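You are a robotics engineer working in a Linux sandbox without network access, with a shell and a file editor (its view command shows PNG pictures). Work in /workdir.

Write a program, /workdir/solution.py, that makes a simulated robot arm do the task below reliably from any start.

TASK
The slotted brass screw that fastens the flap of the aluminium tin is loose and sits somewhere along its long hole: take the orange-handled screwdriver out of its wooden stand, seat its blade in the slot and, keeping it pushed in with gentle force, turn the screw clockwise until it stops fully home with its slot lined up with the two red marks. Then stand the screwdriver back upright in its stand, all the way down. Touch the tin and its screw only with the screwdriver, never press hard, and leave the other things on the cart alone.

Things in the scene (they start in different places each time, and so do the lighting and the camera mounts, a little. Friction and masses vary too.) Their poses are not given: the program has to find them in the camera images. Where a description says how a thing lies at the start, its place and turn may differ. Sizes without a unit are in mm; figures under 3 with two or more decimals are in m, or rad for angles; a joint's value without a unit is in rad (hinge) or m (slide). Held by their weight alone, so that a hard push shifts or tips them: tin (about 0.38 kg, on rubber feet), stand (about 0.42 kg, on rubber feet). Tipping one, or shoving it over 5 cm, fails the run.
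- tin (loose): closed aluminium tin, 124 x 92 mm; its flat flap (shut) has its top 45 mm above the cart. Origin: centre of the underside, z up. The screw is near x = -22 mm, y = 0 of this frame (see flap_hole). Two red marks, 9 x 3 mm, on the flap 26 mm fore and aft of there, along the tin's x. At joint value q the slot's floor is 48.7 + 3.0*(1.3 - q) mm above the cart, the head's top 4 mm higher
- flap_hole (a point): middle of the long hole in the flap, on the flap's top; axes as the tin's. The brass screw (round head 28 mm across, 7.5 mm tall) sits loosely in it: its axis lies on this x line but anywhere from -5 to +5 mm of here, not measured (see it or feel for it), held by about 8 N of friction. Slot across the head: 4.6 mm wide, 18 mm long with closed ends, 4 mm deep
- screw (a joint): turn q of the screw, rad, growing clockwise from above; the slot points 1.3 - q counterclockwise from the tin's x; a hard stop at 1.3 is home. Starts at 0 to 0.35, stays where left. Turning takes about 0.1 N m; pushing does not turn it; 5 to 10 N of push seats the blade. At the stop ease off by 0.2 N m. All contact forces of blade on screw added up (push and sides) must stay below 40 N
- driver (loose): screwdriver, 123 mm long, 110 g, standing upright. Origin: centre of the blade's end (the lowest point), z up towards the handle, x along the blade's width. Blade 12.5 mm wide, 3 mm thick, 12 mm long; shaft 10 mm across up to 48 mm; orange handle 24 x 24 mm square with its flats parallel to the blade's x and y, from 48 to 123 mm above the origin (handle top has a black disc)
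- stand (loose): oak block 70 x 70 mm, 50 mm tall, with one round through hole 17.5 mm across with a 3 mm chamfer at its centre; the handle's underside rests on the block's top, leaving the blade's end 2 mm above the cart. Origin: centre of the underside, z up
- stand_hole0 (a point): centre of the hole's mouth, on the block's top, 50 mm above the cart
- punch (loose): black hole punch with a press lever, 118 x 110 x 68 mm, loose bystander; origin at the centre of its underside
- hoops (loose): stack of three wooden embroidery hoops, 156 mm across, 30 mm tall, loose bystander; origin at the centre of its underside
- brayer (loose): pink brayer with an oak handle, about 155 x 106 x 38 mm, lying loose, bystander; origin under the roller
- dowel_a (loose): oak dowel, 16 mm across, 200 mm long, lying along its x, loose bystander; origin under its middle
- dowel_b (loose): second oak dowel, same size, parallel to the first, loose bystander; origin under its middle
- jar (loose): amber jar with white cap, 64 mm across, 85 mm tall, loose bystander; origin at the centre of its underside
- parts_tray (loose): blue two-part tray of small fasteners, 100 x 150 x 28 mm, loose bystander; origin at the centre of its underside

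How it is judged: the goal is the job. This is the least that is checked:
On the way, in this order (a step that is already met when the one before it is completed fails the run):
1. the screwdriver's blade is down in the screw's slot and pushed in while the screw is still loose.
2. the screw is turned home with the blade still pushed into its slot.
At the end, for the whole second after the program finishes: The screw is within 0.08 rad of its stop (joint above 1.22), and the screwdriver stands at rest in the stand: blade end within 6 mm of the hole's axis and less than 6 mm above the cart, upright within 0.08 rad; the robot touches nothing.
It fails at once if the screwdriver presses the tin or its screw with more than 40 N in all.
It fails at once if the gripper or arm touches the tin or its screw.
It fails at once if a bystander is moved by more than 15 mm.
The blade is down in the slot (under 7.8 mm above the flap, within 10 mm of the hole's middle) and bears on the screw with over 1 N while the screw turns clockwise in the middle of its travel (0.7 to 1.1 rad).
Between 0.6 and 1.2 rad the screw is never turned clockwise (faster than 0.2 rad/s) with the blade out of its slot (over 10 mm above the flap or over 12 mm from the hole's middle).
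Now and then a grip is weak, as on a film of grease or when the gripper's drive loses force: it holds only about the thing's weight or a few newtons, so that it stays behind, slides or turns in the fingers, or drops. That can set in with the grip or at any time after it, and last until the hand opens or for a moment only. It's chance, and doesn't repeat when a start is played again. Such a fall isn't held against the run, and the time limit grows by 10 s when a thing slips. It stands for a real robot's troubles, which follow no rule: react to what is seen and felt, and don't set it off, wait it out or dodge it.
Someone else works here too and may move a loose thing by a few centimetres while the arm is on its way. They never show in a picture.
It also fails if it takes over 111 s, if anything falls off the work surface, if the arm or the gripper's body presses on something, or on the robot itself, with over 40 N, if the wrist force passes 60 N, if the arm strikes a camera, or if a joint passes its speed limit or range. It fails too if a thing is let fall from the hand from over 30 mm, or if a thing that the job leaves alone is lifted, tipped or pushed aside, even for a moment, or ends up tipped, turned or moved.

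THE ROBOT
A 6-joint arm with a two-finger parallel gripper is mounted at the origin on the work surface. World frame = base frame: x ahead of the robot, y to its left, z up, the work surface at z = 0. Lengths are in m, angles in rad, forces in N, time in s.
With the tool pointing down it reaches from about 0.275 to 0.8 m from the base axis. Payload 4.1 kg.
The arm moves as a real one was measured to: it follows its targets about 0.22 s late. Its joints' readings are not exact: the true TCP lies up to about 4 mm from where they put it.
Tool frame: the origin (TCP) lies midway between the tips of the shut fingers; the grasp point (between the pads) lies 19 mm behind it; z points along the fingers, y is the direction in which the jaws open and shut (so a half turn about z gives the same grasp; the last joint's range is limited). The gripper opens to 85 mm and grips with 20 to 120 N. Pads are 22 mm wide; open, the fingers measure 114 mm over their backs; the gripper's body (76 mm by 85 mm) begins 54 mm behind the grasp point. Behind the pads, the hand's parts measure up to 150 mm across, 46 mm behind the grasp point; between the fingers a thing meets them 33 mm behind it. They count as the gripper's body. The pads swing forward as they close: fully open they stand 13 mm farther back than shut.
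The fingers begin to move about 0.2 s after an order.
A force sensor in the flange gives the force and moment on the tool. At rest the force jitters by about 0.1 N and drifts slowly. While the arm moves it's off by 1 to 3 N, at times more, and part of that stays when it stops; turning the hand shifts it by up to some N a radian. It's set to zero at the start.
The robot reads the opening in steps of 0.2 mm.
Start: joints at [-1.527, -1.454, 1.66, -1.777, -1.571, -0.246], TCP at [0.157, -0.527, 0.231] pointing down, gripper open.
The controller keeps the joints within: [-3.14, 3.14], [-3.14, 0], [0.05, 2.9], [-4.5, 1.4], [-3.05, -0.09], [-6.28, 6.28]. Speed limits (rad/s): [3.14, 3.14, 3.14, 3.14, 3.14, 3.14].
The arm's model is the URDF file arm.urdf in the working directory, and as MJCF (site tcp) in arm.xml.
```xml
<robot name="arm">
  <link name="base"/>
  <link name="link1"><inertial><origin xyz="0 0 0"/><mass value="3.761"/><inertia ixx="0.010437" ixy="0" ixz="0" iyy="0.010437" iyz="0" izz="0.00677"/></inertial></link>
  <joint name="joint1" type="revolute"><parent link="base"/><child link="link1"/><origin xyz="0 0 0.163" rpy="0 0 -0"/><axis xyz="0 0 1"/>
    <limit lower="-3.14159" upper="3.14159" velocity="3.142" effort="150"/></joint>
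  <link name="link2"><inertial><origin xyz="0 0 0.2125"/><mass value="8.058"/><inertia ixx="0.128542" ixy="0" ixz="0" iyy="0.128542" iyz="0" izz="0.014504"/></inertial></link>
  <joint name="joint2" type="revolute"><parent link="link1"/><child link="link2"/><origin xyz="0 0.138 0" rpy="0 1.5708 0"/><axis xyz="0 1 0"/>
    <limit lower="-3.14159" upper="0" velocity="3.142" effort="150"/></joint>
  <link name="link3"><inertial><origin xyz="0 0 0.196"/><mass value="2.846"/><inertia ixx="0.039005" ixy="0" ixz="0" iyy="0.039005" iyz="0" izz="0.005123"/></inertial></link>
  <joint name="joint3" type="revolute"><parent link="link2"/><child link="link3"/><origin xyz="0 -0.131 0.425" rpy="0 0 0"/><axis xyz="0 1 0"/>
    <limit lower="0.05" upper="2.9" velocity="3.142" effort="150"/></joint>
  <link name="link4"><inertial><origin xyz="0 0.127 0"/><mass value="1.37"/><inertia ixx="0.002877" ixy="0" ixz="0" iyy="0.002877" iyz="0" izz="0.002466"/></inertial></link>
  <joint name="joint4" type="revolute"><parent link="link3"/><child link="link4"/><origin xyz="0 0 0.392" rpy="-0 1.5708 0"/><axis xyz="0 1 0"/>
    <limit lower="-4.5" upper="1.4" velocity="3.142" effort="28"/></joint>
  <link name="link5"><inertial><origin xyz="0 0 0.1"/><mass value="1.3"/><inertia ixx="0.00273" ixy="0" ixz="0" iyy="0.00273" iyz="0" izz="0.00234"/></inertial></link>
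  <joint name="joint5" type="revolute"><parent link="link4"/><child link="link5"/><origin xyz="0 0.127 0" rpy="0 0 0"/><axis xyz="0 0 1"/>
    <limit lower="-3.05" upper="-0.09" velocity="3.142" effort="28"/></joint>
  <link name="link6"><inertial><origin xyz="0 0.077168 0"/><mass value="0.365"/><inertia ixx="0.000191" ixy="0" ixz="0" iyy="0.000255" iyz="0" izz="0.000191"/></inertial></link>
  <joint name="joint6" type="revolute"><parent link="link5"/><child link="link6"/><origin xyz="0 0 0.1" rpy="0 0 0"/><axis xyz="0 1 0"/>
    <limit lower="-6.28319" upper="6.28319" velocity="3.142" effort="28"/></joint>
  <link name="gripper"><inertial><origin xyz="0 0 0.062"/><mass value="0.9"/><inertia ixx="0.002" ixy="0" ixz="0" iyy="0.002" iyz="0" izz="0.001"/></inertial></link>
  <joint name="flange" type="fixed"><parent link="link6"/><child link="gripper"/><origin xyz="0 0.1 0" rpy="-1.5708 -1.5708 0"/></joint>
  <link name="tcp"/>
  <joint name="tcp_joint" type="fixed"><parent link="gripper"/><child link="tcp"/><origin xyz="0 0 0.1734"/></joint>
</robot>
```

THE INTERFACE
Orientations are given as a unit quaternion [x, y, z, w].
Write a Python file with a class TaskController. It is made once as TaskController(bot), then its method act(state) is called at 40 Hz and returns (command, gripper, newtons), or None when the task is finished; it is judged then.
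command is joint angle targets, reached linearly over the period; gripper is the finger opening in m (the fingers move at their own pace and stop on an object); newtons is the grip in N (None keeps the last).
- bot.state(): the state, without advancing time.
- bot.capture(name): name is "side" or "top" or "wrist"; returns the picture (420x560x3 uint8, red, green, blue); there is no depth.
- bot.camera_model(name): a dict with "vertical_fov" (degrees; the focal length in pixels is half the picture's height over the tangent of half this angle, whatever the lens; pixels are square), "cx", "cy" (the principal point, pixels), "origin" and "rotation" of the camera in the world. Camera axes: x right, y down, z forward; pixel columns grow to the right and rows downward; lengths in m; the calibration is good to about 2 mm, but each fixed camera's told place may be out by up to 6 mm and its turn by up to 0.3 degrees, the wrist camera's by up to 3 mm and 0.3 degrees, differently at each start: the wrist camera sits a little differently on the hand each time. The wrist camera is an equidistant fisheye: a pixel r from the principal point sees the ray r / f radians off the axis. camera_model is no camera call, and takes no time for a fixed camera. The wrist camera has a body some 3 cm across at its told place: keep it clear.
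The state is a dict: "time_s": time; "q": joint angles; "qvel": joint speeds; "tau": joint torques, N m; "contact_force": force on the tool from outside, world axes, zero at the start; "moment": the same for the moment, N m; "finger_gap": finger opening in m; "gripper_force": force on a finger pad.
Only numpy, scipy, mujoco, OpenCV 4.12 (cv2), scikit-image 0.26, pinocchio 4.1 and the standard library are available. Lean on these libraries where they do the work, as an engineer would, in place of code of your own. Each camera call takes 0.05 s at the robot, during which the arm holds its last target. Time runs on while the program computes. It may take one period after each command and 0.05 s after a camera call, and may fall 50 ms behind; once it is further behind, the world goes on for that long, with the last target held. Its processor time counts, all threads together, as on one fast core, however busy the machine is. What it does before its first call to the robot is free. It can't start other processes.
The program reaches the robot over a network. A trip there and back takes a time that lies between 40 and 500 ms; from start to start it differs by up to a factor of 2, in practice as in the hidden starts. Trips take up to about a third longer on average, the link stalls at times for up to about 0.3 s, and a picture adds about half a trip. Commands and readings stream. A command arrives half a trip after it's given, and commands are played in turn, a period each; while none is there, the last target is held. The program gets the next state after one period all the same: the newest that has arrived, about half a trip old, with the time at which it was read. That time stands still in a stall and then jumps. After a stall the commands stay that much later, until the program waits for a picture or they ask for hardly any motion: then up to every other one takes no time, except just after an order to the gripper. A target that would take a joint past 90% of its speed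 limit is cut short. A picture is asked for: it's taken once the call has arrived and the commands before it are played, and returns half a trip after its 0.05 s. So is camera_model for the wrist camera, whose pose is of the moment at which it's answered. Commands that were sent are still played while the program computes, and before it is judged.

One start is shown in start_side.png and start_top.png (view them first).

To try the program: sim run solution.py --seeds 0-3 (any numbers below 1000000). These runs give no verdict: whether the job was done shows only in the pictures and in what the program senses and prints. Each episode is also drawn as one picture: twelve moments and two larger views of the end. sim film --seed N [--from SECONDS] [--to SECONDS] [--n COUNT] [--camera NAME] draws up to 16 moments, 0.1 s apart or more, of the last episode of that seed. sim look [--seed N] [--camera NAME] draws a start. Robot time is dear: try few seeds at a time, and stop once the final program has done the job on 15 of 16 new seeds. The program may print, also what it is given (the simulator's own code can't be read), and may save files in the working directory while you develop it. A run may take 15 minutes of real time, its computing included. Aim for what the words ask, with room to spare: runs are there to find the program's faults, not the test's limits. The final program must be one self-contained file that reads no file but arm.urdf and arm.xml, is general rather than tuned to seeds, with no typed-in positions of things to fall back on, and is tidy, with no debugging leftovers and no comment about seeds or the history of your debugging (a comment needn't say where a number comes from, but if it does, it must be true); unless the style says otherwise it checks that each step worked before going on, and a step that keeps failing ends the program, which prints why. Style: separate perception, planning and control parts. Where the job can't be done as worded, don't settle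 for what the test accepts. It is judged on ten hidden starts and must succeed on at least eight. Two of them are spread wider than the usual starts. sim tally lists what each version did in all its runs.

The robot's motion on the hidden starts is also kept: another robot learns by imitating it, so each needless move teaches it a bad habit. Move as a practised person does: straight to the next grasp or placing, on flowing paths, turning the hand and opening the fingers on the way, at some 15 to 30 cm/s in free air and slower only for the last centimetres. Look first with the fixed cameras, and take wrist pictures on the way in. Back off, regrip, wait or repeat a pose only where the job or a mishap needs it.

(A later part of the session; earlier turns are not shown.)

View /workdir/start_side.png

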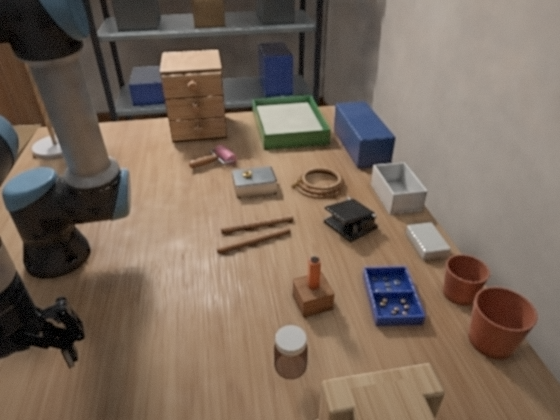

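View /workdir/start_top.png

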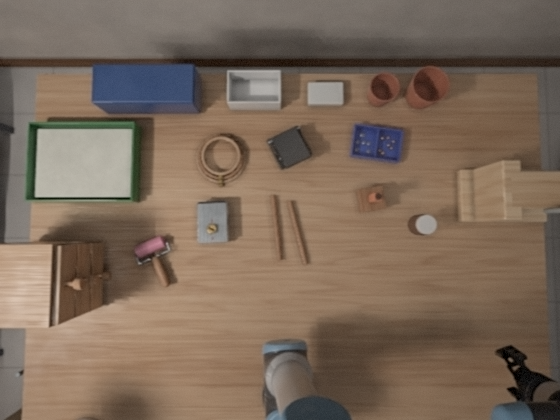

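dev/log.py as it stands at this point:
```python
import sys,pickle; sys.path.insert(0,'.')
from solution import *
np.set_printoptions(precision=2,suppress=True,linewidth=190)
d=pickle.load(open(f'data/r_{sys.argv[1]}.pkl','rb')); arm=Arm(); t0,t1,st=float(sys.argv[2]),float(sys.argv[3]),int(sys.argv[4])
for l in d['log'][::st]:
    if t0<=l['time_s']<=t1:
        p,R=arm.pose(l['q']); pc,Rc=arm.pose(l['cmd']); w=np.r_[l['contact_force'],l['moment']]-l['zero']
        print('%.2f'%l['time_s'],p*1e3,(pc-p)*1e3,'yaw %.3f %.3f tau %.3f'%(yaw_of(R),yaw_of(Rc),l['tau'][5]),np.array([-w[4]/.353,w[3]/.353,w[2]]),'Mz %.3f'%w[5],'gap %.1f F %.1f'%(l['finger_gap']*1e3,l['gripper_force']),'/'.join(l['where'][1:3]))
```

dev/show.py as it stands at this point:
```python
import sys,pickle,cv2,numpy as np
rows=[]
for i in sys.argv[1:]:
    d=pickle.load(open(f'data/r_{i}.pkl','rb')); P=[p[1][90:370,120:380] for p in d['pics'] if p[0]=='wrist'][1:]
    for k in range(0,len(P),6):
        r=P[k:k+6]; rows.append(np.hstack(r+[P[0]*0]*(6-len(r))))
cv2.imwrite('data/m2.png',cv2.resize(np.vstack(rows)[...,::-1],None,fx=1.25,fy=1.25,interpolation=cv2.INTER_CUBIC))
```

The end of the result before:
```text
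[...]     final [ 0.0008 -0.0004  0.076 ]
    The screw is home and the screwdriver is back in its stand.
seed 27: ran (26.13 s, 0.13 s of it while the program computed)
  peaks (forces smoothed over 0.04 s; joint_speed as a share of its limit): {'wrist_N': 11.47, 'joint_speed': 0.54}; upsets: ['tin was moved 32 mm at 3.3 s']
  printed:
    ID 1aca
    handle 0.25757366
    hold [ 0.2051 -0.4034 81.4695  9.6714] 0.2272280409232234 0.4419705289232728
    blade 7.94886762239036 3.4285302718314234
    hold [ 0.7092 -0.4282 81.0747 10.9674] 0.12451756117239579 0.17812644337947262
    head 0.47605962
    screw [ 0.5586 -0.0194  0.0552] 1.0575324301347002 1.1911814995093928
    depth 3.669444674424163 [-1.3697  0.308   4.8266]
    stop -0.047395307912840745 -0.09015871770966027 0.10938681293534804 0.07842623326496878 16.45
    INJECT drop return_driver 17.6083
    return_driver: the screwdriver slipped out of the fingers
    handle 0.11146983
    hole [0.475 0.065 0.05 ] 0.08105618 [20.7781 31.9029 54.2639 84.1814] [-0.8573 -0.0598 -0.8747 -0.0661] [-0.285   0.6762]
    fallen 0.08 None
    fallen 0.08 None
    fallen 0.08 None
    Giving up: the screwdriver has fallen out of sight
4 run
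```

```bash
cd /workdir && sed -n 854,930p solution.py; echo ......; sed -n 1198,1500p solution.py
```

```bash
cd /workdir && python3 dev/log.py af84 7 16 2 | cut -c1-200; python3 dev/show.py af84
```

```text
    def snapshot(self):
        """A wrist picture, as a view in the tool frame and as one in the world.

        The arm is still closing in on its target, exponentially, and the exposure falls a
        little past halfway between the readings before and after the call.
        """
        offset, lag = self.state["q"] - self.q, self.lag()
        view = View(self.bot.capture("wrist"), self.wrist_model, self.mount, self.mount_rot, True)
        self.update(self.bot.state())
        self.check_holding()
        left = min(self.lag() / max(lag, 1e-6), 1.0) ** 0.55
        return view, view.placed(*self.arm.pose(self.q + left * offset))

    def look(self):
        """A snapshot once the arm has nearly caught up with its target."""
        yield from self.wait(0.2)
        yield from self.wait(0.6, until=lambda: self.lag() < 0.005)
        return self.snapshot()

    # ---- Motion ----

    def step(self, pose):
        self.check_holding()
        q = self.arm.joints(pose.position, pose.rot, self.q)
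        if q is None:
            raise Failure(f"the pose at {np.round(pose.position, 3)} is out of reach")
        self.q, self.target = q, pose
        yield

    def wait(self, seconds, until=lambda: False):
        for _ in range(round(seconds / DT)):
            if until():
                return
            yield from self.step(self.target)

    def move(self, goal, via=(), speed=FREE_SPEED, turning=(0, 1)):
        """Follow a smooth path; stop if the grip falters, as the blade may then be anywhere."""
        faltered = self.faltered
        for pose in plan_path(self.target, goal, via, speed, turning):
            if self.holding and self.faltered and not faltered:
                raise Setback("the grip went weak")
            yield from self.step(pose)

    def feel_down(self, hold, force, lowest):
        """Lower the driver until it bears the force; False if its end gets down to lowest.

        The target never leads the measured position by much, which bounds the force
        however late the readings are.
        """
        while True:
            behind = self.measured_pose()[0][2] - self.target.position[2]
            touched = self.tip_force(hold)[2] > force and behind < 0.003
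            if touched or self.measured_tip(hold)[2] < lowest:
                yield from self.step(self.target.shifted(behind * UP))
                return touched
            yield from self.step(self.target.shifted(-np.clip(0.0016 - behind, 0, 0.005 * DT) * UP))

    def release(self, opening):
        self.holding = False
        self.opening = opening
        yield from self.wait(2.0, until=lambda: self.state["finger_gap"] > 0.031)

    def grip(self):
        """Close on the handle; a grip that comes out weak is opened and taken anew."""
        for opening in (0.036, 0.045, READY):
            self.opening = 0.0
            yield from self.wait(2.0, until=lambda: not self.grip_weak() or (
                self.recent("finger_gap", 6).max() < 0.026))
            if not 0.021 < self.state["finger_gap"] < 0.027:
                break
            if not self.grip_weak():
                self.holding, self.faltered = True, False
                return
            yield from self.release(opening)
        yield from self.release(READY)
        raise Lost("the fingers got no firm hold of the handle")

......
                return "the screw sticks short of the marks"
            if usual < 0.025 or measured < home - 0.25:
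                return "the blade turns without taking the screw to its stop"
            rate = min(rate + 0.9 * DT, 0.5, np.sqrt(0.09 ** 2 + max(yaw - home - 0.01, 0)))
            yaw = max(yaw - rate * DT, min(yaw, home - 0.03, measured - 0.055))
            yield from press.step(yaw)
        return "slip"

    # ---- Standing the driver back ----

    def return_driver(self):
        robot = self.robot
        if level_distance(robot.target.tip(self.hold), self.stand) < 0.015 and not self.leaning():
            self.see_hold((yield from robot.look())[0])
            robot.tare()
        tip = robot.target.tip(self.hold)
        if tip[2] > STAND_Z - 0.005 or level_distance(tip, self.stand) > 0.015:
            yield from self.enter_leaning() if self.leaning() else self.enter_stand()
        yield from self.set_down()
        if self.screw_home:
            yield from self.confirm_standing()

    def leaning(self):
        """Whether the driver lies across the fingers, where the wrist camera is of no help."""
        return self.hold.pitch < -0.7

    def enter_stand(self):
        """Find the hole anew, as the stand may have been moved, and bring the blade into it."""
        robot = self.robot
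        yaw = robot.target.yaw
        self.stand = yield from self.look_past_driver(
            at_height(self.stand, STAND_Z), yaw, lambda view: (measure_hole(view, self.stand),) * 2)
        if not self.fit_for_work:
            yield from self.feel_into_stand(yaw)
            return
        goal = upright_pose(self.hold, at_height(self.stand, self.rest_z + 0.0015), yaw)
        height = robot.target.position[2]
        yield from robot.move(goal, [at_height(goal.position, height - z) for z in (0, 0.01, 0.03)],
                              speed=0.15)

    def enter_leaning(self):
        """Right a driver that was picked up lying, with the wrist clear of the arm's base."""
        robot = self.robot
        yaw = np.arctan2(self.stand[1], self.stand[0]) + np.copysign(0.7, self.stand[1])
        goal = upright_pose(self.hold, at_height(self.stand, CARRY_Z), yaw)
        yield from robot.move(robot.target.shifted((0.17 - robot.target.position[2]) * UP))
        yield from robot.move(goal, [goal.position + 0.03 * UP])
        yield from robot.wait(0.7)
        robot.tare()
        yield from self.feel_into_stand(yaw)

    def feel_into_stand(self, yaw):
        """Bring the blade into the hole by touch, for when its place in the hand is unsure."""
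        robot = self.robot
        for offset in [np.zeros(3)] + [0.0045 * heading(yaw + k * np.pi / 2) for k in range(4)]:
            goal = upright_pose(self.hold, at_height(self.stand, STAND_Z + 0.006) + offset, yaw)
            here = robot.target.position
            yield from robot.move(goal, [at_height(goal.position, here[2]) if here[2] > goal.position[2]
                                         else at_height(here, goal.position[2] + 0.003)])
            if not (yield from robot.feel_down(self.hold, 8.0, STAND_Z - 0.009)):
                return
        raise Setback("the blade does not find the stand's hole")

    def set_down(self):
        """With the blade in the hole: lower the handle onto the block, let go and withdraw."""
        robot = self.robot
        above = robot.target.tip(self.hold)[2] - self.rest_z
        if above > 0.008:
            yield from robot.move(robot.target.shifted((0.006 - above) * UP), speed=0.08)
        yield from robot.feel_down(self.hold, 2.5, self.rest_z - 0.008)
        print("down", robot.measured_tip(self.hold), self.rest_z, robot.tip_force(self.hold))  # DEV
        if robot.measured_tip(self.hold)[2] > self.rest_z + 0.015:
            yield from robot.move(robot.target.shifted(0.07 * UP))
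            raise Setback("the screwdriver does not go all the way down")
        yield from robot.release(OPEN if not self.screw_home else READY)
        self.hold, self.grasp_yaw = None, nearest(robot.target.yaw - self.blade_turn, 0, np.pi)
        yield from robot.move(Pose(at_height(robot.target.position, LOOK_Z + 0.01),
                                   robot.target.yaw, robot.target.lean))

    def confirm_standing(self):
        handle = yield from self.see_standing_driver()
        print("final", handle and handle[0] - self.stand)  # DEV
        if handle is None or level_distance(handle[0], self.stand) > 0.01:
            raise Lost("the screwdriver does not stand in its hole")

    # ---- After a drop ----

    def find_driver(self):
        """Find the driver in its stand, or else pick it up from where it fell."""
        robot = self.robot
        robot.opening = OPEN
        goal = Pose(at_height(self.stand, LOOK_Z + 0.03), 0.0)
        yield from robot.move(goal, carry_via(robot.target, goal, goal.position[2]), turning=(0.2, 1))
        _, view = yield from robot.look()
        handle, hole = measure_handle(view, self.stand), measure_hole(view, self.stand)
        if handle is not None and (hole is None or level_distance(handle[0], hole) < 0.04):
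            self.stand = handle[0]
        else:
            self.stand = self.stand if hole is None else hole
            yield from self.pick_up(*(yield from self.see_fallen_driver()))
        self.lost_at = None

    def see_fallen_driver(self):
        """Search from high up, then measure from two sides. Returns the views and the pose."""
        robot = self.robot
        for near in (self.lost_at, self.screw.centre, self.stand):
            yield from robot.move(Pose(at_height(near - 0.02 * heading(0), 0.26), 0.0))
            _, far = yield from robot.look()
            if first := find_fallen_handle(far, near, 0.21):
                break
        else:
            raise Failure("the screwdriver has fallen out of sight")
        _, middle, yaw = first
        yaw = nearest(yaw, 0, np.pi)
        views, findings = [far], [first]
        for side in (-1, 1):
            aside = side * 0.045 * heading(yaw + np.pi / 2) - 0.03 * heading(yaw)
            yield from robot.move(Pose(at_height(middle + aside, 0.16), yaw))
            _, view = yield from robot.look()
            if finding := find_fallen_handle(view, middle, 0.07):
                views.append(view)
                findings.append(finding)
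        driver = measure_fallen_driver(views, findings) if len(views) > 1 else None
        if driver is None:
            raise Setback("cannot make out how the screwdriver lies")
        return views, driver

    def pick_up(self, views, driver):
        """Take the fallen driver where the fingers have the most room, feeling the way down."""
        robot = self.robot

        def crowding(grasp):
            room = finger_room(grasp)
            tin = on_grey(views, room).sum() if grasp.position[2] < FLAP_Z else 0
            return tin, np.sum(np.linalg.norm((room - self.stand)[..., :2], axis=-1) < 0.047)

        grasp, hold = min((fallen_grasp(*driver, offset) for offset in (0, -0.015, 0.015)),
                          key=lambda option: crowding(option[0]))
        tin, stand = crowding(grasp)
        if tin:
            raise Failure("the screwdriver lies too close to the tin to be taken without touching it")
        robot.opening = 0.04
        yield from robot.move(grasp.shifted(0.1 * UP), [at_height(grasp.position, 0.18)])
        yield from robot.move(grasp.shifted((0.05 if stand else 0.018) * UP), speed=0.12)
        yield from robot.wait(0.7)
        robot.tare()
        if (yield from robot.feel_down(Hold(np.zeros(3)), 3.0, grasp.position[2] + 0.001)):
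            yield from robot.move(robot.target.shifted(0.001 * UP))
        short = robot.target.position - grasp.position
        if short[2] > 0.012:
            yield from robot.move(robot.target.shifted(0.06 * UP))
            raise Failure("there is no room for the fingers beside the fallen screwdriver")
        yield from robot.grip()
        self.hold, self.fit_for_work = Hold(hold.tip - short @ grasp.rot, hold.pitch), False
        self.rest_z = TIP_REST_Z


class TaskController:
    def __init__(self, bot):
        self.robot = Robot(bot)
        self.steps = Job(self.robot).run()

    def act(self, state):
        self.robot.update(state)
        try:
            next(self.steps)
        except StopIteration:
            return None
        except Failure as failure:
            print(f"Giving up: {failure}")
            return None
        return self.robot.q, self.robot.opening, GRIP
```

```text
7.04 [ 609.29 -124.32  182.1 ] [-2.87  9.41  1.05] yaw 0.471 0.485 tau 0.005 [ 0.05  0.05 -1.8 ] Mz -0.012 gap 23.4 F 58.7 drive_screw/look_past_driver
7.09 [ 609.19 -124.35  182.38] [-4.66 16.2   0.81] yaw 0.471 0.499 tau 0.006 [ 0.08  0.03 -1.7 ] Mz -0.011 gap 23.4 F 58.7 drive_screw/look_past_driver
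7.14 [ 609.11 -124.25  182.55] [-7.02 24.86  0.65] yaw 0.471 0.515 tau 0.014 [ 0.1  -0.   -1.78] Mz -0.010 gap 23.4 F 58.7 drive_screw/look_past_driver
7.19 [ 608.98 -123.91  182.68] [-9.84 35.11  0.5 ] yaw 0.471 0.536 tau 0.001 [ 0.11 -0.15 -1.56] Mz -0.014 gap 23.4 F 58.7 drive_screw/look_past_driver
7.24 [ 608.67 -123.02  182.74] [-12.91  46.33   0.36] yaw 0.472 0.559 tau -0.031 [ 0.13 -0.09 -1.98] Mz -0.005 gap 23.4 F 58.7 drive_screw/look_past_driver
7.28 [ 608.28 -121.7   182.8 ] [-16.17  58.14   0.19] yaw 0.474 0.586 tau -0.070 [ 0.15 -0.2  -2.08] Mz 0.007 gap 23.4 F 58.7 drive_screw/look_past_driver
7.34 [ 607.37 -118.58  182.8 ] [-19.03  68.52   0.02] yaw 0.480 0.615 tau -0.085 [ 0.16 -0.32 -1.74] Mz 0.016 gap 23.4 F 58.7 drive_screw/look_past_driver
7.39 [ 606.25 -114.39  182.88] [-21.68  77.86  -0.27] yaw 0.487 0.646 tau -0.078 [ 0.15 -0.34 -0.98] Mz -0.014 gap 23.4 F 58.7 drive_screw/look_past_driver
7.44 [ 604.69 -108.58  182.93] [-23.89  85.57  -0.58] yaw 0.498 0.679 tau -0.070 [ 0.14 -0.43 -1.33] Mz 0.002 gap 23.4 F 58.7 drive_screw/look_past_driver
7.49 [ 602.7  -101.1   182.95] [-25.67  91.6   -0.9 ] yaw 0.512 0.714 tau -0.069 [ 0.15 -0.39 -1.42] Mz 0.003 gap 23.4 F 58.7 drive_screw/look_past_driver
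7.53 [600.74 -93.7  182.96] [-27.47  97.72  -1.25] yaw 0.527 0.750 tau -0.051 [ 0.12 -0.16 -1.23] Mz -0.014 gap 23.4 F 58.7 drive_screw/look_past_driver
7.59 [597.67 -82.15 182.94] [-28.18  99.69  -1.64] yaw 0.549 0.787 tau -0.092 [ 0.13 -0.23 -2.19] Mz -0.011 gap 23.4 F 58.7 drive_screw/look_past_driver
7.63 [595.26 -73.09 182.9 ] [-29.53 104.15  -2.06] yaw 0.568 0.825 tau -0.110 [ 0.1  -0.16 -1.79] Mz -0.008 gap 23.4 F 58.7 drive_screw/look_past_driver
7.69 [591.6  -59.44 182.79] [-29.64 104.01  -2.46] yaw 0.597 0.863 tau -0.110 [ 0.05 -0.14 -0.9 ] Mz -0.014 gap 23.4 F 58.7 drive_screw/look_past_driver
7.74 [588.28 -47.08 182.64] [-30.08 105.17  -2.88] yaw 0.625 0.901 tau -0.105 [ 0.08 -0.07 -1.96] Mz -0.014 gap 23.4 F 58.7 drive_screw/look_past_driver
7.79 [584.82 -34.32 182.44] [-30.39 105.91  -3.33] yaw 0.655 0.940 tau -0.092 [ 0.08 -0.07 -1.48] Mz -0.011 gap 23.4 F 58.7 drive_screw/look_past_driver
7.83 [581.86 -23.47 182.24] [-31.2  108.57  -3.85] yaw 0.681 0.977 tau -0.087 [ 0.09 -0.01 -1.76] Mz -0.019 gap 23.4 F 58.7 drive_screw/look_past_driver
7.89 [577.65  -8.08 181.89] [-30.75 106.68  -4.32] yaw 0.720 1.014 tau -0.057 [ 0.1  -0.02 -1.61] Mz -0.004 gap 23.4 F 58.7 drive_screw/look_past_driver
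7.93 [574.59   3.02 181.59] [-31.45 109.07  -4.94] yaw 0.750 1.050 tau -0.045 [ 0.1   0.02 -2.33] Mz 0.003 gap 23.4 F 58.7 drive_screw/look_past_driver
7.98 [570.9   16.39 181.19] [-31.52 109.19  -5.57] yaw 0.786 1.084 tau -0.023 [ 0.03 -0.02 -2.18] Mz -0.040 gap 23.4 F 58.7 drive_screw/look_past_driver
8.04 [566.56  32.05 180.64] [-30.94 107.    -6.2 ] yaw 0.828 1.117 tau 0.006 [ 0.05 -0.01 -1.94] Mz -0.019 gap 23.4 F 58.7 drive_screw/look_past_driver
8.09 [562.83  45.5  180.11] [-30.96 107.01  -7.04] yaw 0.866 1.148 tau 0.031 [ 0.03  0.03 -1.56] Mz -0.003 gap 23.4 F 58.7 drive_screw/look_past_driver
8.14 [559.09  58.97 179.5 ] [-30.93 106.86  -8.01] yaw 0.903 1.176 tau 0.047 [ 0.06  0.03 -1.28] Mz -0.025 gap 23.4 F 58.7 drive_screw/look_past_driver
8.18 [555.97  70.19 178.94] [-31.31 108.2   -9.23] yaw 0.934 1.202 tau 0.063 [ 0.03  0.   -1.53] Mz -0.016 gap 23.4 F 58.7 drive_screw/look_past_driver
8.24 [551.59  85.91 178.05] [-30.07 103.73 -10.28] yaw 0.977 1.225 tau 0.094 [ 0.02  0.02 -1.45] Mz -0.035 gap 23.4 F 58.7 drive_screw/look_past_driver
8.29 [547.84  99.38 177.2 ] [-28.97  99.77 -11.45] yaw 1.013 1.244 tau 0.119 [ 0.03  0.04 -1.13] Mz -0.008 gap 23.4 F 58.7 drive_screw/look_past_driver
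8.34 [544.09 112.84 176.22] [-27.31  93.83 -12.49] yaw 1.047 1.260 tau 0.132 [ 0.09  0.07 -1.26] Mz -0.017 gap 23.4 F 58.7 drive_screw/look_past_driver
8.39 [540.35 126.27 175.11] [-25.1   85.86 -13.25] yaw 1.081 1.272 tau 0.144 [ 0.06  0.07 -1.64] Mz -0.013 gap 23.4 F 58.7 drive_screw/look_past_driver
8.44 [536.64 139.6  173.86] [-22.37  76.05 -13.53] yaw 1.112 1.280 tau 0.130 [ 0.05  0.11 -1.03] Mz -0.017 gap 23.4 F 58.7 drive_screw/look_past_driver
8.49 [533.01 152.57 172.45] [-19.27  64.97 -13.13] yaw 1.142 1.284 tau 0.102 [ 0.02  0.21 -2.04] Mz -0.005 gap 23.4 F 58.7 drive_screw/look_past_driver
8.54 [529.49 164.89 170.84] [-15.95  53.37 -11.96] yaw 1.169 1.284 tau 0.068 [-0.01  0.23 -1.73] Mz -0.012 gap 23.4 F 58.7 drive_screw/look_past_driver
8.59 [526.22 176.22 169.1 ] [-12.71  42.14 -10.29] yaw 1.194 1.284 tau 0.047 [-0.06  0.3  -1.33] Mz -0.029 gap 23.4 F 58.7 drive_screw/look_past_driver
8.64 [523.29 186.25 167.29] [-9.77 32.11 -8.48] yaw 1.216 1.284 tau 0.032 [-0.03  0.38 -1.27] Mz -0.034 gap 23.4 F 58.7 drive_screw/look_past_driver
8.69 [520.75 194.76 165.48] [-7.24 23.61 -6.68] yaw 1.234 1.284 tau 0.045 [-0.06  0.39 -1.13] Mz -0.033 gap 23.4 F 58.7 drive_screw/look_past_driver
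8.74 [518.66 201.63 163.77] [-5.15 16.74 -4.97] yaw 1.249 1.284 tau 0.063 [-0.04  0.37 -1.33] Mz -0.008 gap 23.4 F 58.7 drive_screw/look_past_driver
8.79 [517.03 206.88 162.31] [-3.52 11.48 -3.5 ] yaw 1.260 1.284 tau 0.041 [-0.05  0.35 -1.83] Mz -0.018 gap 23.4 F 58.7 drive_screw/look_past_driver
8.84 [515.84 210.68 161.15] [-2.32  7.68 -2.34] yaw 1.268 1.284 tau 0.023 [-0.02  0.29 -1.47] Mz -0.025 gap 23.4 F 58.7 drive_screw/look_past_driver
8.89 [515.01 213.31 160.32] [-1.49  5.06 -1.51] yaw 1.274 1.284 tau 0.016 [ 0.01  0.22 -1.96] Mz -0.026 gap 23.4 F 58.7 drive_screw/look_past_driver
9.21 [513.54 218.04 158.79] [ 0.06  0.46 -0.01] yaw 1.283 1.286 tau 0.005 [ 0.01 -0.05  0.06] Mz -0.012 gap 23.4 F 58.7 drive_screw/seat_blade
9.26 [513.5  218.15 158.75] [ 0.64  1.28 -0.14] yaw 1.283 1.295 tau 0.003 [ 0.03 -0.02  0.02] Mz -0.008 gap 23.4 F 58.7 drive_screw/seat_blade
9.31 [513.48 218.23 158.73] [ 1.97  3.41 -0.57] yaw 1.283 1.310 tau -0.002 [ 0.05 -0.08  0.01] Mz -0.002 gap 23.4 F 58.7 drive_screw/seat_blade
9.35 [513.47 218.27 158.71] [ 4.13  7.02 -1.43] yaw 1.283 1.328 tau -0.002 [ 0.05 -0.08  0.25] Mz -0.013 gap 23.4 F 58.7 drive_screw/seat_blade
9.41 [513.46 218.3  158.7 ] [ 7.01 11.85 -2.93] yaw 1.284 1.348 tau -0.031 [ 0.04 -0.08  0.02] Mz 0.005 gap 23.4 F 58.7 drive_screw/seat_blade
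9.45 [513.47 218.34 158.69] [10.27 17.34 -5.35] yaw 1.284 1.368 tau -0.111 [ 0.06 -0.12  0.23] Mz -0.006 gap 23.4 F 58.7 drive_screw/seat_blade
9.51 [513.6  218.58 158.65] [13.13 22.18 -8.8 ] yaw 1.287 1.386 tau -0.139 [ 0.01 -0.09  0.08] Mz -0.001 gap 23.4 F 58.7 drive_screw/seat_blade
9.56 [513.94 219.16 158.56] [ 14.84  25.07 -12.92] yaw 1.291 1.400 tau -0.171 [-0.04 -0.17  0.17] Mz 0.002 gap 23.4 F 58.7 drive_screw/seat_blade
9.60 [514.52 220.11 158.37] [ 15.18  25.68 -16.64] yaw 1.298 1.409 tau -0.161 [-0.08 -0.25  0.23] Mz 0.005 gap 23.4 F 58.7 drive_screw/seat_blade
9.66 [515.92 222.4  157.77] [ 14.01  23.77 -18.59] yaw 1.310 1.411 tau -0.105 [-0.08 -0.32  0.57] Mz -0.005 gap 23.4 F 58.7 drive_screw/seat_blade
9.71 [517.72 225.35 156.93] [ 12.23  20.87 -18.85] yaw 1.324 1.411 tau -0.014 [-0.02 -0.21  0.71] Mz -0.003 gap 23.4 F 58.7 drive_screw/seat_blade
9.76 [519.88 228.91 155.57] [ 10.07  17.31 -17.65] yaw 1.339 1.411 tau 0.002 [-0.03 -0.09  0.8 ] Mz -0.021 gap 23.4 F 58.7 drive_screw/seat_blade
9.81 [522.16 232.69 153.58] [  7.79  13.53 -15.66] yaw 1.354 1.411 tau 0.024 [ 0.07 -0.01  1.28] Mz -0.011 gap 23.4 F 58.7 drive_screw/seat_blade
9.86 [524.27 236.27 150.95] [  5.69   9.95 -13.03] yaw 1.369 1.411 tau 0.102 [0.11 0.12 0.41] Mz -0.005 gap 23.4 F 58.7 drive_screw/seat_blade
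9.91 [525.97 239.24 147.98] [  3.99   6.98 -10.07] yaw 1.381 1.411 tau 0.159 [ 0.13  0.12 -0.19] Mz -0.002 gap 23.4 F 58.7 drive_screw/seat_blade
9.96 [527.2  241.48 145.16] [ 2.76  4.74 -7.25] yaw 1.391 1.411 tau 0.141 [ 0.15  0.1  -0.2 ] Mz -0.019 gap 23.4 F 58.7 drive_screw/seat_blade
10.01 [528.06 243.05 142.85] [ 1.9   3.17 -4.93] yaw 1.397 1.411 tau 0.106 [ 0.09  0.07 -0.24] Mz 0.000 gap 23.4 F 58.7 drive_screw/seat_blade
10.06 [528.65 244.13 141.2 ] [ 1.3   2.09 -3.28] yaw 1.402 1.411 tau 0.081 [ 0.13  0.   -0.07] Mz -0.004 gap 23.4 F 58.7 drive_screw/seat_blade
10.10 [529.   244.75 140.17] [ 0.95  1.47 -2.25] yaw 1.404 1.411 tau 0.059 [0.07 0.02 0.21] Mz -0.009 gap 23.4 F 58.7 drive_screw/seat_blade
10.16 [529.34 245.33 139.22] [ 0.61  0.89 -1.43] yaw 1.407 1.411 tau 0.039 [ 0.06 -0.07  0.36] Mz -0.026 gap 23.4 F 58.7 drive_screw/seat_blade
10.21 [529.53 245.64 138.7 ] [ 0.43  0.58 -1.16] yaw 1.408 1.411 tau 0.027 [ 0.05 -0.07  0.26] Mz -0.018 gap 23.4 F 58.7 drive_screw/seat_blade
10.25 [529.63 245.82 138.43] [ 0.32  0.4  -1.13] yaw 1.409 1.411 tau 0.014 [ 0.03 -0.06 -0.04] Mz -0.023 gap 23.4 F 58.7 drive_screw/seat_blade
10.31 [529.73 245.97 138.17] [ 0.22  0.25 -1.13] yaw 1.410 1.411 tau 0.009 [ 0.05 -0.11  0.35] Mz -0.018 gap 23.4 F 58.7 drive_screw/seat_blade
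10.36 [529.78 246.05 138.03] [ 0.17  0.17 -1.24] yaw 1.410 1.411 tau 0.006 [ 0.04 -0.08  0.35] Mz -0.007 gap 23.4 F 58.7 drive_screw/seat_blade
10.41 [529.82 246.11 137.93] [ 0.13  0.11 -1.39] yaw 1.410 1.411 tau 0.002 [ 0.05 -0.08  0.41] Mz -0.016 gap 23.4 F 58.7 drive_screw/seat_blade
10.46 [529.85 246.14 137.82] [ 0.1   0.08 -1.53] yaw 1.410 1.411 tau 0.007 [ 0.04 -0.07  0.41] Mz -0.010 gap 23.4 F 58.7 drive_screw/seat_blade
10.50 [529.86 246.17 137.69] [ 0.09  0.05 -1.6 ] yaw 1.410 1.411 tau 0.001 [ 0.05 -0.07  0.42] Mz -0.011 gap 23.4 F 58.7 drive_screw/seat_blade
10.56 [529.87 246.18 137.49] [ 0.08  0.04 -1.6 ] yaw 1.410 1.411 tau -0.004 [ 0.05 -0.05  0.4 ] Mz -0.019 gap 23.4 F 58.7 drive_screw/seat_blade
10.61 [529.88 246.19 137.28] [ 0.08  0.03 -1.6 ] yaw 1.410 1.411 tau -0.001 [ 0.07 -0.07  0.38] Mz -0.001 gap 23.4 F 58.7 drive_screw/seat_blade
10.65 [529.88 246.2  137.1 ] [ 0.08  0.02 -1.6 ] yaw 1.410 1.411 tau -0.001 [ 0.07 -0.08  0.59] Mz -0.003 gap 23.4 F 58.7 drive_screw/seat_blade
10.71 [529.88 246.2  136.83] [ 0.07  0.02 -1.53] yaw 1.410 1.411 tau -0.002 [ 0.05 -0.06  0.67] Mz -0.005 gap 23.4 F 58.7 drive_screw/seat_blade
10.76 [529.88 246.21 136.61] [ 0.07  0.01 -1.56] yaw 1.410 1.411 tau -0.004 [-0.02 -0.08  0.74] Mz -0.002 gap 23.4 F 58.7 drive_screw/seat_blade
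10.79 [529.9  246.21 136.48] [ 0.06  0.01 -1.6 ] yaw 1.410 1.411 tau -0.005 [-0.05 -0.09  1.22] Mz -0.002 gap 23.4 F 58.7 drive_screw/seat_blade
10.86 [529.93 246.22 136.26] [ 0.02  0.   -1.59] yaw 1.410 1.411 tau 0.004 [-0.21 -0.09  1.97] Mz -0.009 gap 23.4 F 58.8 drive_screw/seat_blade
10.91 [529.95 246.22 136.09] [ 0.  -0.  -1.6] yaw 1.411 1.411 tau 0.002 [-0.32 -0.09  2.71] Mz -0.003 gap 23.4 F 58.9 drive_screw/seat_blade
10.96 [529.98 246.23 135.94] [-0.02 -0.01 -0.  ] yaw 1.411 1.411 tau 0.004 [-0.41 -0.1   3.23] Mz 0.001 gap 23.4 F 59.0 drive_screw/seat_blade
11.29 [529.86 245.99 135.11] [0.09 0.23 0.97] yaw 1.410 1.411 tau -0.008 [ 0.07 -1.65 -0.71] Mz 0.011 gap 23.4 F 58.7 drive_screw/seat_blade
11.34 [529.84 246.   135.26] [0.13 0.22 1.65] yaw 1.410 1.411 tau -0.002 [-0.13 -1.56 -0.51] Mz 0.012 gap 23.4 F 58.7 drive_screw/seat_blade
11.38 [529.85 246.   135.37] [0.31 0.19 3.03] yaw 1.410 1.411 tau -0.004 [-0.14 -1.53 -0.81] Mz 0.006 gap 23.4 F 58.7 drive_screw/seat_blade
11.43 [529.85 246.02 135.48] [1.32 0.01 3.22] yaw 1.410 1.411 tau -0.007 [-0.09 -1.48 -0.86] Mz 0.012 gap 23.4 F 58.7 drive_screw/seat_blade
11.49 [529.85 246.02 135.57] [ 1.81 -0.07  2.47] yaw 1.410 1.411 tau -0.000 [-0.09 -1.39 -0.76] Mz 0.007 gap 23.4 F 58.7 drive_screw/seat_blade
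11.54 [529.84 246.02 135.65] [ 1.89 -0.09  2.26] yaw 1.410 1.411 tau -0.005 [-0.07 -1.35 -0.7 ] Mz 0.005 gap 23.4 F 58.7 drive_screw/seat_blade
11.58 [529.82 246.02 135.78] [ 1.91 -0.09  1.89] yaw 1.410 1.411 tau 0.001 [-0.14 -1.25 -0.7 ] Mz 0.007 gap 23.4 F 58.7 drive_screw/seat_blade
11.64 [529.85 246.02 136.24] [ 1.89 -0.08  1.18] yaw 1.410 1.411 tau -0.003 [-0.23 -1.03 -0.52] Mz -0.008 gap 23.4 F 58.7 drive_screw/seat_blade
11.68 [530.04 246.05 136.78] [ 1.69 -0.12  0.39] yaw 1.410 1.411 tau -0.011 [-0.01  0.01 -0.11] Mz -0.008 gap 23.4 F 58.7 drive_screw/seat_blade
11.74 [530.47 246.09 137.37] [ 1.26 -0.16 -0.45] yaw 1.410 1.411 tau 0.002 [0.01 0.02 0.01] Mz -0.013 gap 23.4 F 58.7 drive_screw/seat_blade
11.79 [530.81 246.05 137.58] [ 0.92 -0.12 -0.91] yaw 1.410 1.411 tau 0.004 [ 0.04  0.01 -0.06] Mz -0.022 gap 23.4 F 58.7 drive_screw/seat_blade
11.83 [531.04 246.03 137.64] [ 0.69 -0.09 -1.23] yaw 1.410 1.411 tau 0.005 [ 0.04  0.02 -0.01] Mz -0.004 gap 23.4 F 58.7 drive_screw/seat_blade
11.89 [531.28 245.98 137.6 ] [ 0.46 -0.05 -1.44] yaw 1.410 1.411 tau 0.007 [ 0.01 -0.   -0.19] Mz -0.014 gap 23.4 F 58.7 drive_screw/seat_blade
11.94 [531.4  245.96 137.49] [ 0.33 -0.03 -1.57] yaw 1.410 1.411 tau 0.003 [ 0.03  0.01 -0.24] Mz -0.009 gap 23.4 F 58.7 drive_screw/seat_blade
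11.99 [531.49 245.94 137.33] [ 0.24 -0.01 -1.6 ] yaw 1.410 1.411 tau -0.000 [ 0.03 -0.02 -0.26] Mz -0.009 gap 23.4 F 58.7 drive_screw/seat_blade
12.04 [531.55 245.94 137.14] [ 0.18 -0.   -1.6 ] yaw 1.410 1.411 tau -0.000 [ 0.03  0.   -0.36] Mz -0.006 gap 23.4 F 58.7 drive_screw/seat_blade
12.09 [531.59 245.93 136.92] [ 0.15  0.   -1.6 ] yaw 1.411 1.411 tau -0.003 [ 0.01  0.01 -0.29] Mz -0.006 gap 23.4 F 58.7 drive_screw/seat_blade
12.14 [531.61 245.93 136.7 ] [ 0.12  0.01 -1.6 ] yaw 1.411 1.411 tau 0.003 [ 0.01  0.04 -0.18] Mz -0.008 gap 23.4 F 58.7 drive_screw/seat_blade
12.19 [531.65 245.93 136.49] [ 0.08  0.   -1.6 ] yaw 1.411 1.411 tau -0.001 [-0.3  -0.02  1.35] Mz -0.001 gap 23.4 F 58.9 drive_screw/seat_blade
12.24 [531.69 245.94 136.37] [ 0.04 -0.01 -1.6 ] yaw 1.411 1.411 tau 0.001 [-0.86 -0.12  3.2 ] Mz -0.009 gap 23.4 F 59.3 drive_screw/seat_blade
12.28 [531.73 245.95 136.28] [ 0.   -0.02  0.06] yaw 1.411 1.411 tau 0.001 [-1.28 -0.2   4.5 ] Mz -0.002 gap 23.4 F 59.4 drive_screw/seat_blade
12.62 [531.77 245.97 136.15] [-0.05 -0.03  0.72] yaw 1.411 1.411 tau 0.004 [-1.79 -0.37  5.44] Mz 0.005 gap 23.4 F 59.6 drive_screw/seat_blade
12.68 [531.75 245.96 136.23] [-0.3   0.02  2.08] yaw 1.411 1.411 tau -0.001 [-1.5  -0.32  4.58] Mz 0.001 gap 23.4 F 59.4 drive_screw/seat_blade
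12.72 [531.74 245.96 136.29] [-1.88  0.27  2.71] yaw 1.411 1.411 tau -0.005 [-1.31 -0.28  4.18] Mz 0.014 gap 23.4 F 59.3 drive_screw/seat_blade
12.78 [531.74 245.96 136.34] [-3.13  0.48  1.92] yaw 1.411 1.411 tau 0.002 [-1.04 -0.24  3.88] Mz 0.005 gap 23.4 F 59.2 drive_screw/seat_blade
12.81 [531.73 245.95 136.35] [-3.54  0.55  1.57] yaw 1.411 1.411 tau 0.007 [-0.97 -0.21  3.49] Mz 0.004 gap 23.4 F 59.2 drive_screw/seat_blade
12.87 [531.71 245.94 136.42] [-3.53  0.56  1.37] yaw 1.411 1.411 tau 0.003 [-0.74 -0.19  2.23] Mz -0.003 gap 23.4 F 59.1 drive_screw/seat_blade
12.93 [531.59 245.95 136.67] [-3.41  0.56  0.87] yaw 1.411 1.411 tau 0.007 [ 0.03 -0.05 -0.11] Mz -0.010 gap 23.4 F 58.7 drive_screw/seat_blade
12.97 [531.36 246.01 137.05] [-3.18  0.5   0.25] yaw 1.411 1.411 tau 0.021 [ 0.09 -0.05  0.22] Mz -0.000 gap 23.4 F 58.7 drive_screw/seat_blade
13.03 [530.75 246.08 137.52] [-2.58  0.43 -0.48] yaw 1.410 1.411 tau 0.005 [ 0.04  0.01 -0.11] Mz -0.010 gap 23.4 F 58.7 drive_screw/seat_blade
13.07 [530.1  246.19 137.72] [-1.92  0.32 -0.93] yaw 1.411 1.411 tau -0.004 [ 0.01 -0.01  0.03] Mz -0.003 gap 23.4 F 58.7 drive_screw/seat_blade
13.12 [529.49 246.28 137.77] [-1.31  0.23 -1.23] yaw 1.411 1.411 tau -0.010 [ 0.02 -0.03  0.35] Mz 0.003 gap 23.4 F 58.7 drive_screw/seat_blade
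13.18 [529.04 246.35 137.73] [-0.87  0.16 -1.44] yaw 1.411 1.411 tau -0.001 [-0.03 -0.01  0.26] Mz 0.005 gap 23.4 F 58.7 drive_screw/seat_blade
13.22 [528.73 246.4  137.62] [-0.55  0.1  -1.58] yaw 1.411 1.411 tau -0.008 [ 0.05 -0.04  0.07] Mz 0.003 gap 23.4 F 58.7 drive_screw/seat_blade
13.28 [528.52 246.44 137.46] [-0.34  0.07 -1.6 ] yaw 1.411 1.411 tau -0.003 [ 0.04 -0.04  0.27] Mz 0.008 gap 23.4 F 58.7 drive_screw/seat_blade
13.32 [528.38 246.46 137.28] [-0.2   0.05 -1.6 ] yaw 1.411 1.411 tau -0.001 [ 0.04 -0.05  0.04] Mz 0.008 gap 23.4 F 58.7 drive_screw/seat_blade
13.38 [528.28 246.47 137.06] [-0.1   0.04 -1.59] yaw 1.411 1.411 tau -0.006 [ 0.03 -0.07  0.33] Mz 0.010 gap 23.4 F 58.7 drive_screw/seat_blade
13.43 [528.22 246.48 136.83] [-0.04  0.03 -1.6 ] yaw 1.411 1.411 tau -0.001 [ 0.05 -0.07  0.39] Mz -0.002 gap 23.4 F 58.7 drive_screw/seat_blade
13.47 [528.18 246.48 136.6 ] [-0.    0.02 -1.6 ] yaw 1.411 1.411 tau -0.005 [ 0.07 -0.06  0.78] Mz 0.012 gap 23.4 F 58.8 drive_screw/seat_blade
13.53 [528.2  246.49 136.43] [-0.02  0.01 -1.6 ] yaw 1.411 1.411 tau -0.000 [-0.43 -0.15  3.  ] Mz 0.008 gap 23.4 F 58.8 drive_screw/seat_blade
13.57 [528.22 246.51 136.34] [-0.05 -0.01  0.05] yaw 1.411 1.411 tau 0.002 [-0.9  -0.22  4.62] Mz 0.011 gap 23.4 F 59.2 drive_screw/look_past_driver
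13.90 [528.25 246.54 136.21] [-0.07 -0.03  0.3 ] yaw 1.411 1.411 tau 0.002 [-1.38 -0.35  5.  ] Mz 0.016 gap 23.4 F 59.5 drive_screw/look_past_driver
13.95 [528.22 246.52 136.28] [-0.05 -0.02  0.65] yaw 1.411 1.408 tau 0.000 [-1.14 -0.3   4.25] Mz 0.009 gap 23.4 F 59.3 drive_screw/look_past_driver
14.00 [528.23 246.53 136.35] [-0.06 -0.02  1.37] yaw 1.411 1.394 tau -0.001 [-0.86 -0.3   3.6 ] Mz 0.010 gap 23.4 F 59.2 drive_screw/look_past_driver
14.05 [528.21 246.51 136.39] [-0.09  0.    2.49] yaw 1.411 1.370 tau -0.000 [-0.64 -0.24  2.88] Mz 0.005 gap 23.4 F 59.1 drive_screw/look_past_driver
14.09 [528.21 246.51 136.41] [-0.18  0.01  3.92] yaw 1.411 1.337 tau 0.003 [-0.53 -0.19  2.79] Mz 0.024 gap 23.4 F 59.1 drive_screw/look_past_driver
14.15 [528.19 246.51 136.45] [-0.32  0.04  5.44] yaw 1.410 1.294 tau 0.037 [-0.38 -0.18  2.27] Mz 0.017 gap 23.4 F 59.0 drive_screw/look_past_driver
14.20 [528.17 246.51 136.53] [-0.52  0.08  6.9 ] yaw 1.410 1.244 tau 0.215 [-0.11 -0.09  0.9 ] Mz 0.020 gap 23.4 F 58.9 drive_screw/look_past_driver
14.25 [528.11 246.49 136.69] [-0.77  0.14  8.28] yaw 1.407 1.186 tau 0.259 [ 0.08 -0.   -0.38] Mz 0.019 gap 23.4 F 58.7 drive_screw/look_past_driver
14.29 [528.09 246.49 136.96] [-1.13  0.2   9.52] yaw 1.402 1.123 tau 0.443 [ 0.04  0.02 -0.78] Mz 0.016 gap 23.4 F 58.7 drive_screw/look_past_driver
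14.34 [528.05 246.49 137.51] [-1.58  0.26 10.45] yaw 1.391 1.053 tau 0.565 [ 0.03  0.02 -0.75] Mz -0.001 gap 23.4 F 58.7 drive_screw/look_past_driver
14.39 [528.01 246.49 138.33] [-2.14  0.35 11.07] yaw 1.373 0.980 tau 0.624 [ 0.05  0.02 -0.27] Mz -0.001 gap 23.4 F 58.7 drive_screw/look_past_driver
14.45 [527.92 246.51 139.58] [-2.78  0.43 11.21] yaw 1.343 0.902 tau 0.633 [ 0.04 -0.    0.11] Mz 0.012 gap 23.4 F 58.7 drive_screw/look_past_driver
14.50 [527.79 246.53 140.82] [-3.52  0.54 11.27] yaw 1.308 0.822 tau 0.619 [ 0.03  0.02 -0.26] Mz -0.003 gap 23.4 F 58.7 drive_screw/look_past_driver
14.55 [527.61 246.56 142.15] [-4.34  0.66 11.12] yaw 1.266 0.740 tau 0.583 [ 0.06  0.01 -0.61] Mz -0.013 gap 23.4 F 58.7 drive_screw/look_past_driver
14.59 [527.41 246.59 143.31] [-5.27  0.79 11.03] yaw 1.226 0.657 tau 0.538 [0.05 0.   0.21] Mz -0.010 gap 23.4 F 58.7 drive_screw/look_past_driver
14.65 [527.04 246.65 144.99] [-6.15  0.91 10.28] yaw 1.162 0.573 tau 0.473 [ 0.03  0.02 -0.66] Mz 0.008 gap 23.4 F 58.8 drive_screw/look_past_driver
14.70 [526.61 246.71 146.41] [-7.06  1.05  9.63] yaw 1.100 0.490 tau 0.412 [ 0.06 -0.01  0.29] Mz -0.000 gap 23.4 F 58.8 drive_screw/look_past_driver
14.75 [526.09 246.78 147.83] [-7.95  1.17  8.85] yaw 1.033 0.408 tau 0.350 [ 0.06  0.01 -0.05] Mz 0.002 gap 23.4 F 58.8 drive_screw/look_past_driver
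14.80 [525.45 246.88 149.21] [-8.78  1.29  7.97] yaw 0.962 0.328 tau 0.282 [ 0.13  0.04 -0.54] Mz 0.002 gap 23.4 F 58.8 drive_screw/look_past_driver
14.85 [524.69 246.99 150.52] [-9.52  1.4   7.05] yaw 0.887 0.252 tau 0.214 [ 0.08  0.02 -0.55] Mz 0.010 gap 23.4 F 58.8 drive_screw/look_past_driver
14.90 [523.81 247.12 151.75] [-10.16   1.49   6.11] yaw 0.810 0.179 tau 0.148 [ 0.1   0.03 -0.3 ] Mz -0.006 gap 23.4 F 58.8 drive_screw/look_past_driver
14.95 [522.8  247.26 152.88] [-10.69   1.56   5.2 ] yaw 0.730 0.111 tau 0.075 [ 0.11 -0.02 -0.19] Mz -0.009 gap 23.4 F 58.8 drive_screw/look_past_driver
14.99 [521.88 247.4  153.73] [-11.31   1.65   4.5 ] yaw 0.663 0.049 tau 0.013 [ 0.1   0.   -0.34] Mz 0.001 gap 23.4 F 58.8 drive_screw/look_past_driver
15.05 [520.47 247.6  154.77] [-11.45   1.67   3.54] yaw 0.569 -0.007 tau -0.069 [ 0.12 -0.01 -0.42] Mz 0.017 gap 23.4 F 58.8 drive_screw/look_past_driver
15.10 [519.18 247.79 155.54] [-11.7    1.71   2.84] yaw 0.489 -0.055 tau -0.138 [ 0.06 -0.04 -0.2 ] Mz 0.010 gap 23.4 F 58.8 drive_screw/look_past_driver
15.15 [517.81 247.99 156.17] [-11.85   1.73   2.23] yaw 0.410 -0.096 tau -0.204 [ 0.15 -0.02  0.63] Mz -0.006 gap 23.4 F 58.8 drive_screw/look_past_driver
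15.20 [516.4  248.19 156.7 ] [-11.75   1.71   1.71] yaw 0.333 -0.127 tau -0.277 [0.14 0.   0.21] Mz 0.017 gap 23.4 F 58.8 drive_screw/look_past_driver
15.24 [515.19 248.37 157.06] [-11.52   1.68   1.35] yaw 0.271 -0.148 tau -0.335 [ 0.13  0.   -0.44] Mz 0.016 gap 23.4 F 58.8 drive_screw/look_past_driver
15.28 [513.97 248.56 157.36] [-10.89   1.58   1.05] yaw 0.213 -0.159 tau -0.394 [ 0.14 -0.01 -0.41] Mz 0.001 gap 23.4 F 58.8 drive_screw/look_past_driver
15.35 [511.95 248.84 157.71] [-9.11  1.33  0.71] yaw 0.125 -0.160 tau -0.482 [ 0.1  -0.04 -0.08] Mz -0.008 gap 23.4 F 58.8 drive_screw/look_past_driver
15.40 [510.41 249.05 157.87] [-7.61  1.12  0.55] yaw 0.066 -0.160 tau -0.551 [ 0.08 -0.03  0.24] Mz -0.001 gap 23.4 F 58.8 drive_screw/look_past_driver
15.44 [509.15 249.23 157.98] [-6.35  0.95  0.44] yaw 0.021 -0.160 tau -0.618 [ 0.09 -0.05  0.09] Mz -0.002 gap 23.4 F 58.8 drive_screw/look_past_driver
15.50 [507.53 249.48 158.15] [-4.73  0.7   0.27] yaw -0.032 -0.160 tau -0.694 [ 0.06 -0.04  0.96] Mz 0.017 gap 23.4 F 58.8 drive_screw/look_past_driver
15.55 [506.28 249.67 158.22] [-3.47  0.5   0.19] yaw -0.070 -0.160 tau -0.761 [ 0.07 -0.04  0.43] Mz 0.001 gap 23.4 F 58.8 drive_screw/look_past_driver
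15.60 [505.22 249.82 158.25] [-2.42  0.36  0.17] yaw -0.098 -0.160 tau -0.700 [ 0.04 -0.02 -0.14] Mz 0.012 gap 23.4 F 58.8 drive_screw/look_past_driver
15.93 [502.89 250.15 158.3 ] [0.07 0.   0.09] yaw -0.156 -0.161 tau -0.071 [-0.    0.01  0.02] Mz -0.005 gap 23.4 F 58.8 drive_screw/seat_blade
15.97 [502.83 250.15 158.3 ] [ 1.21 -0.18 -0.12] yaw -0.158 -0.163 tau -0.049 [ 0.02 -0.01  0.03] Mz -0.011 gap 23.4 F 58.8 drive_screw/seat_blade
```

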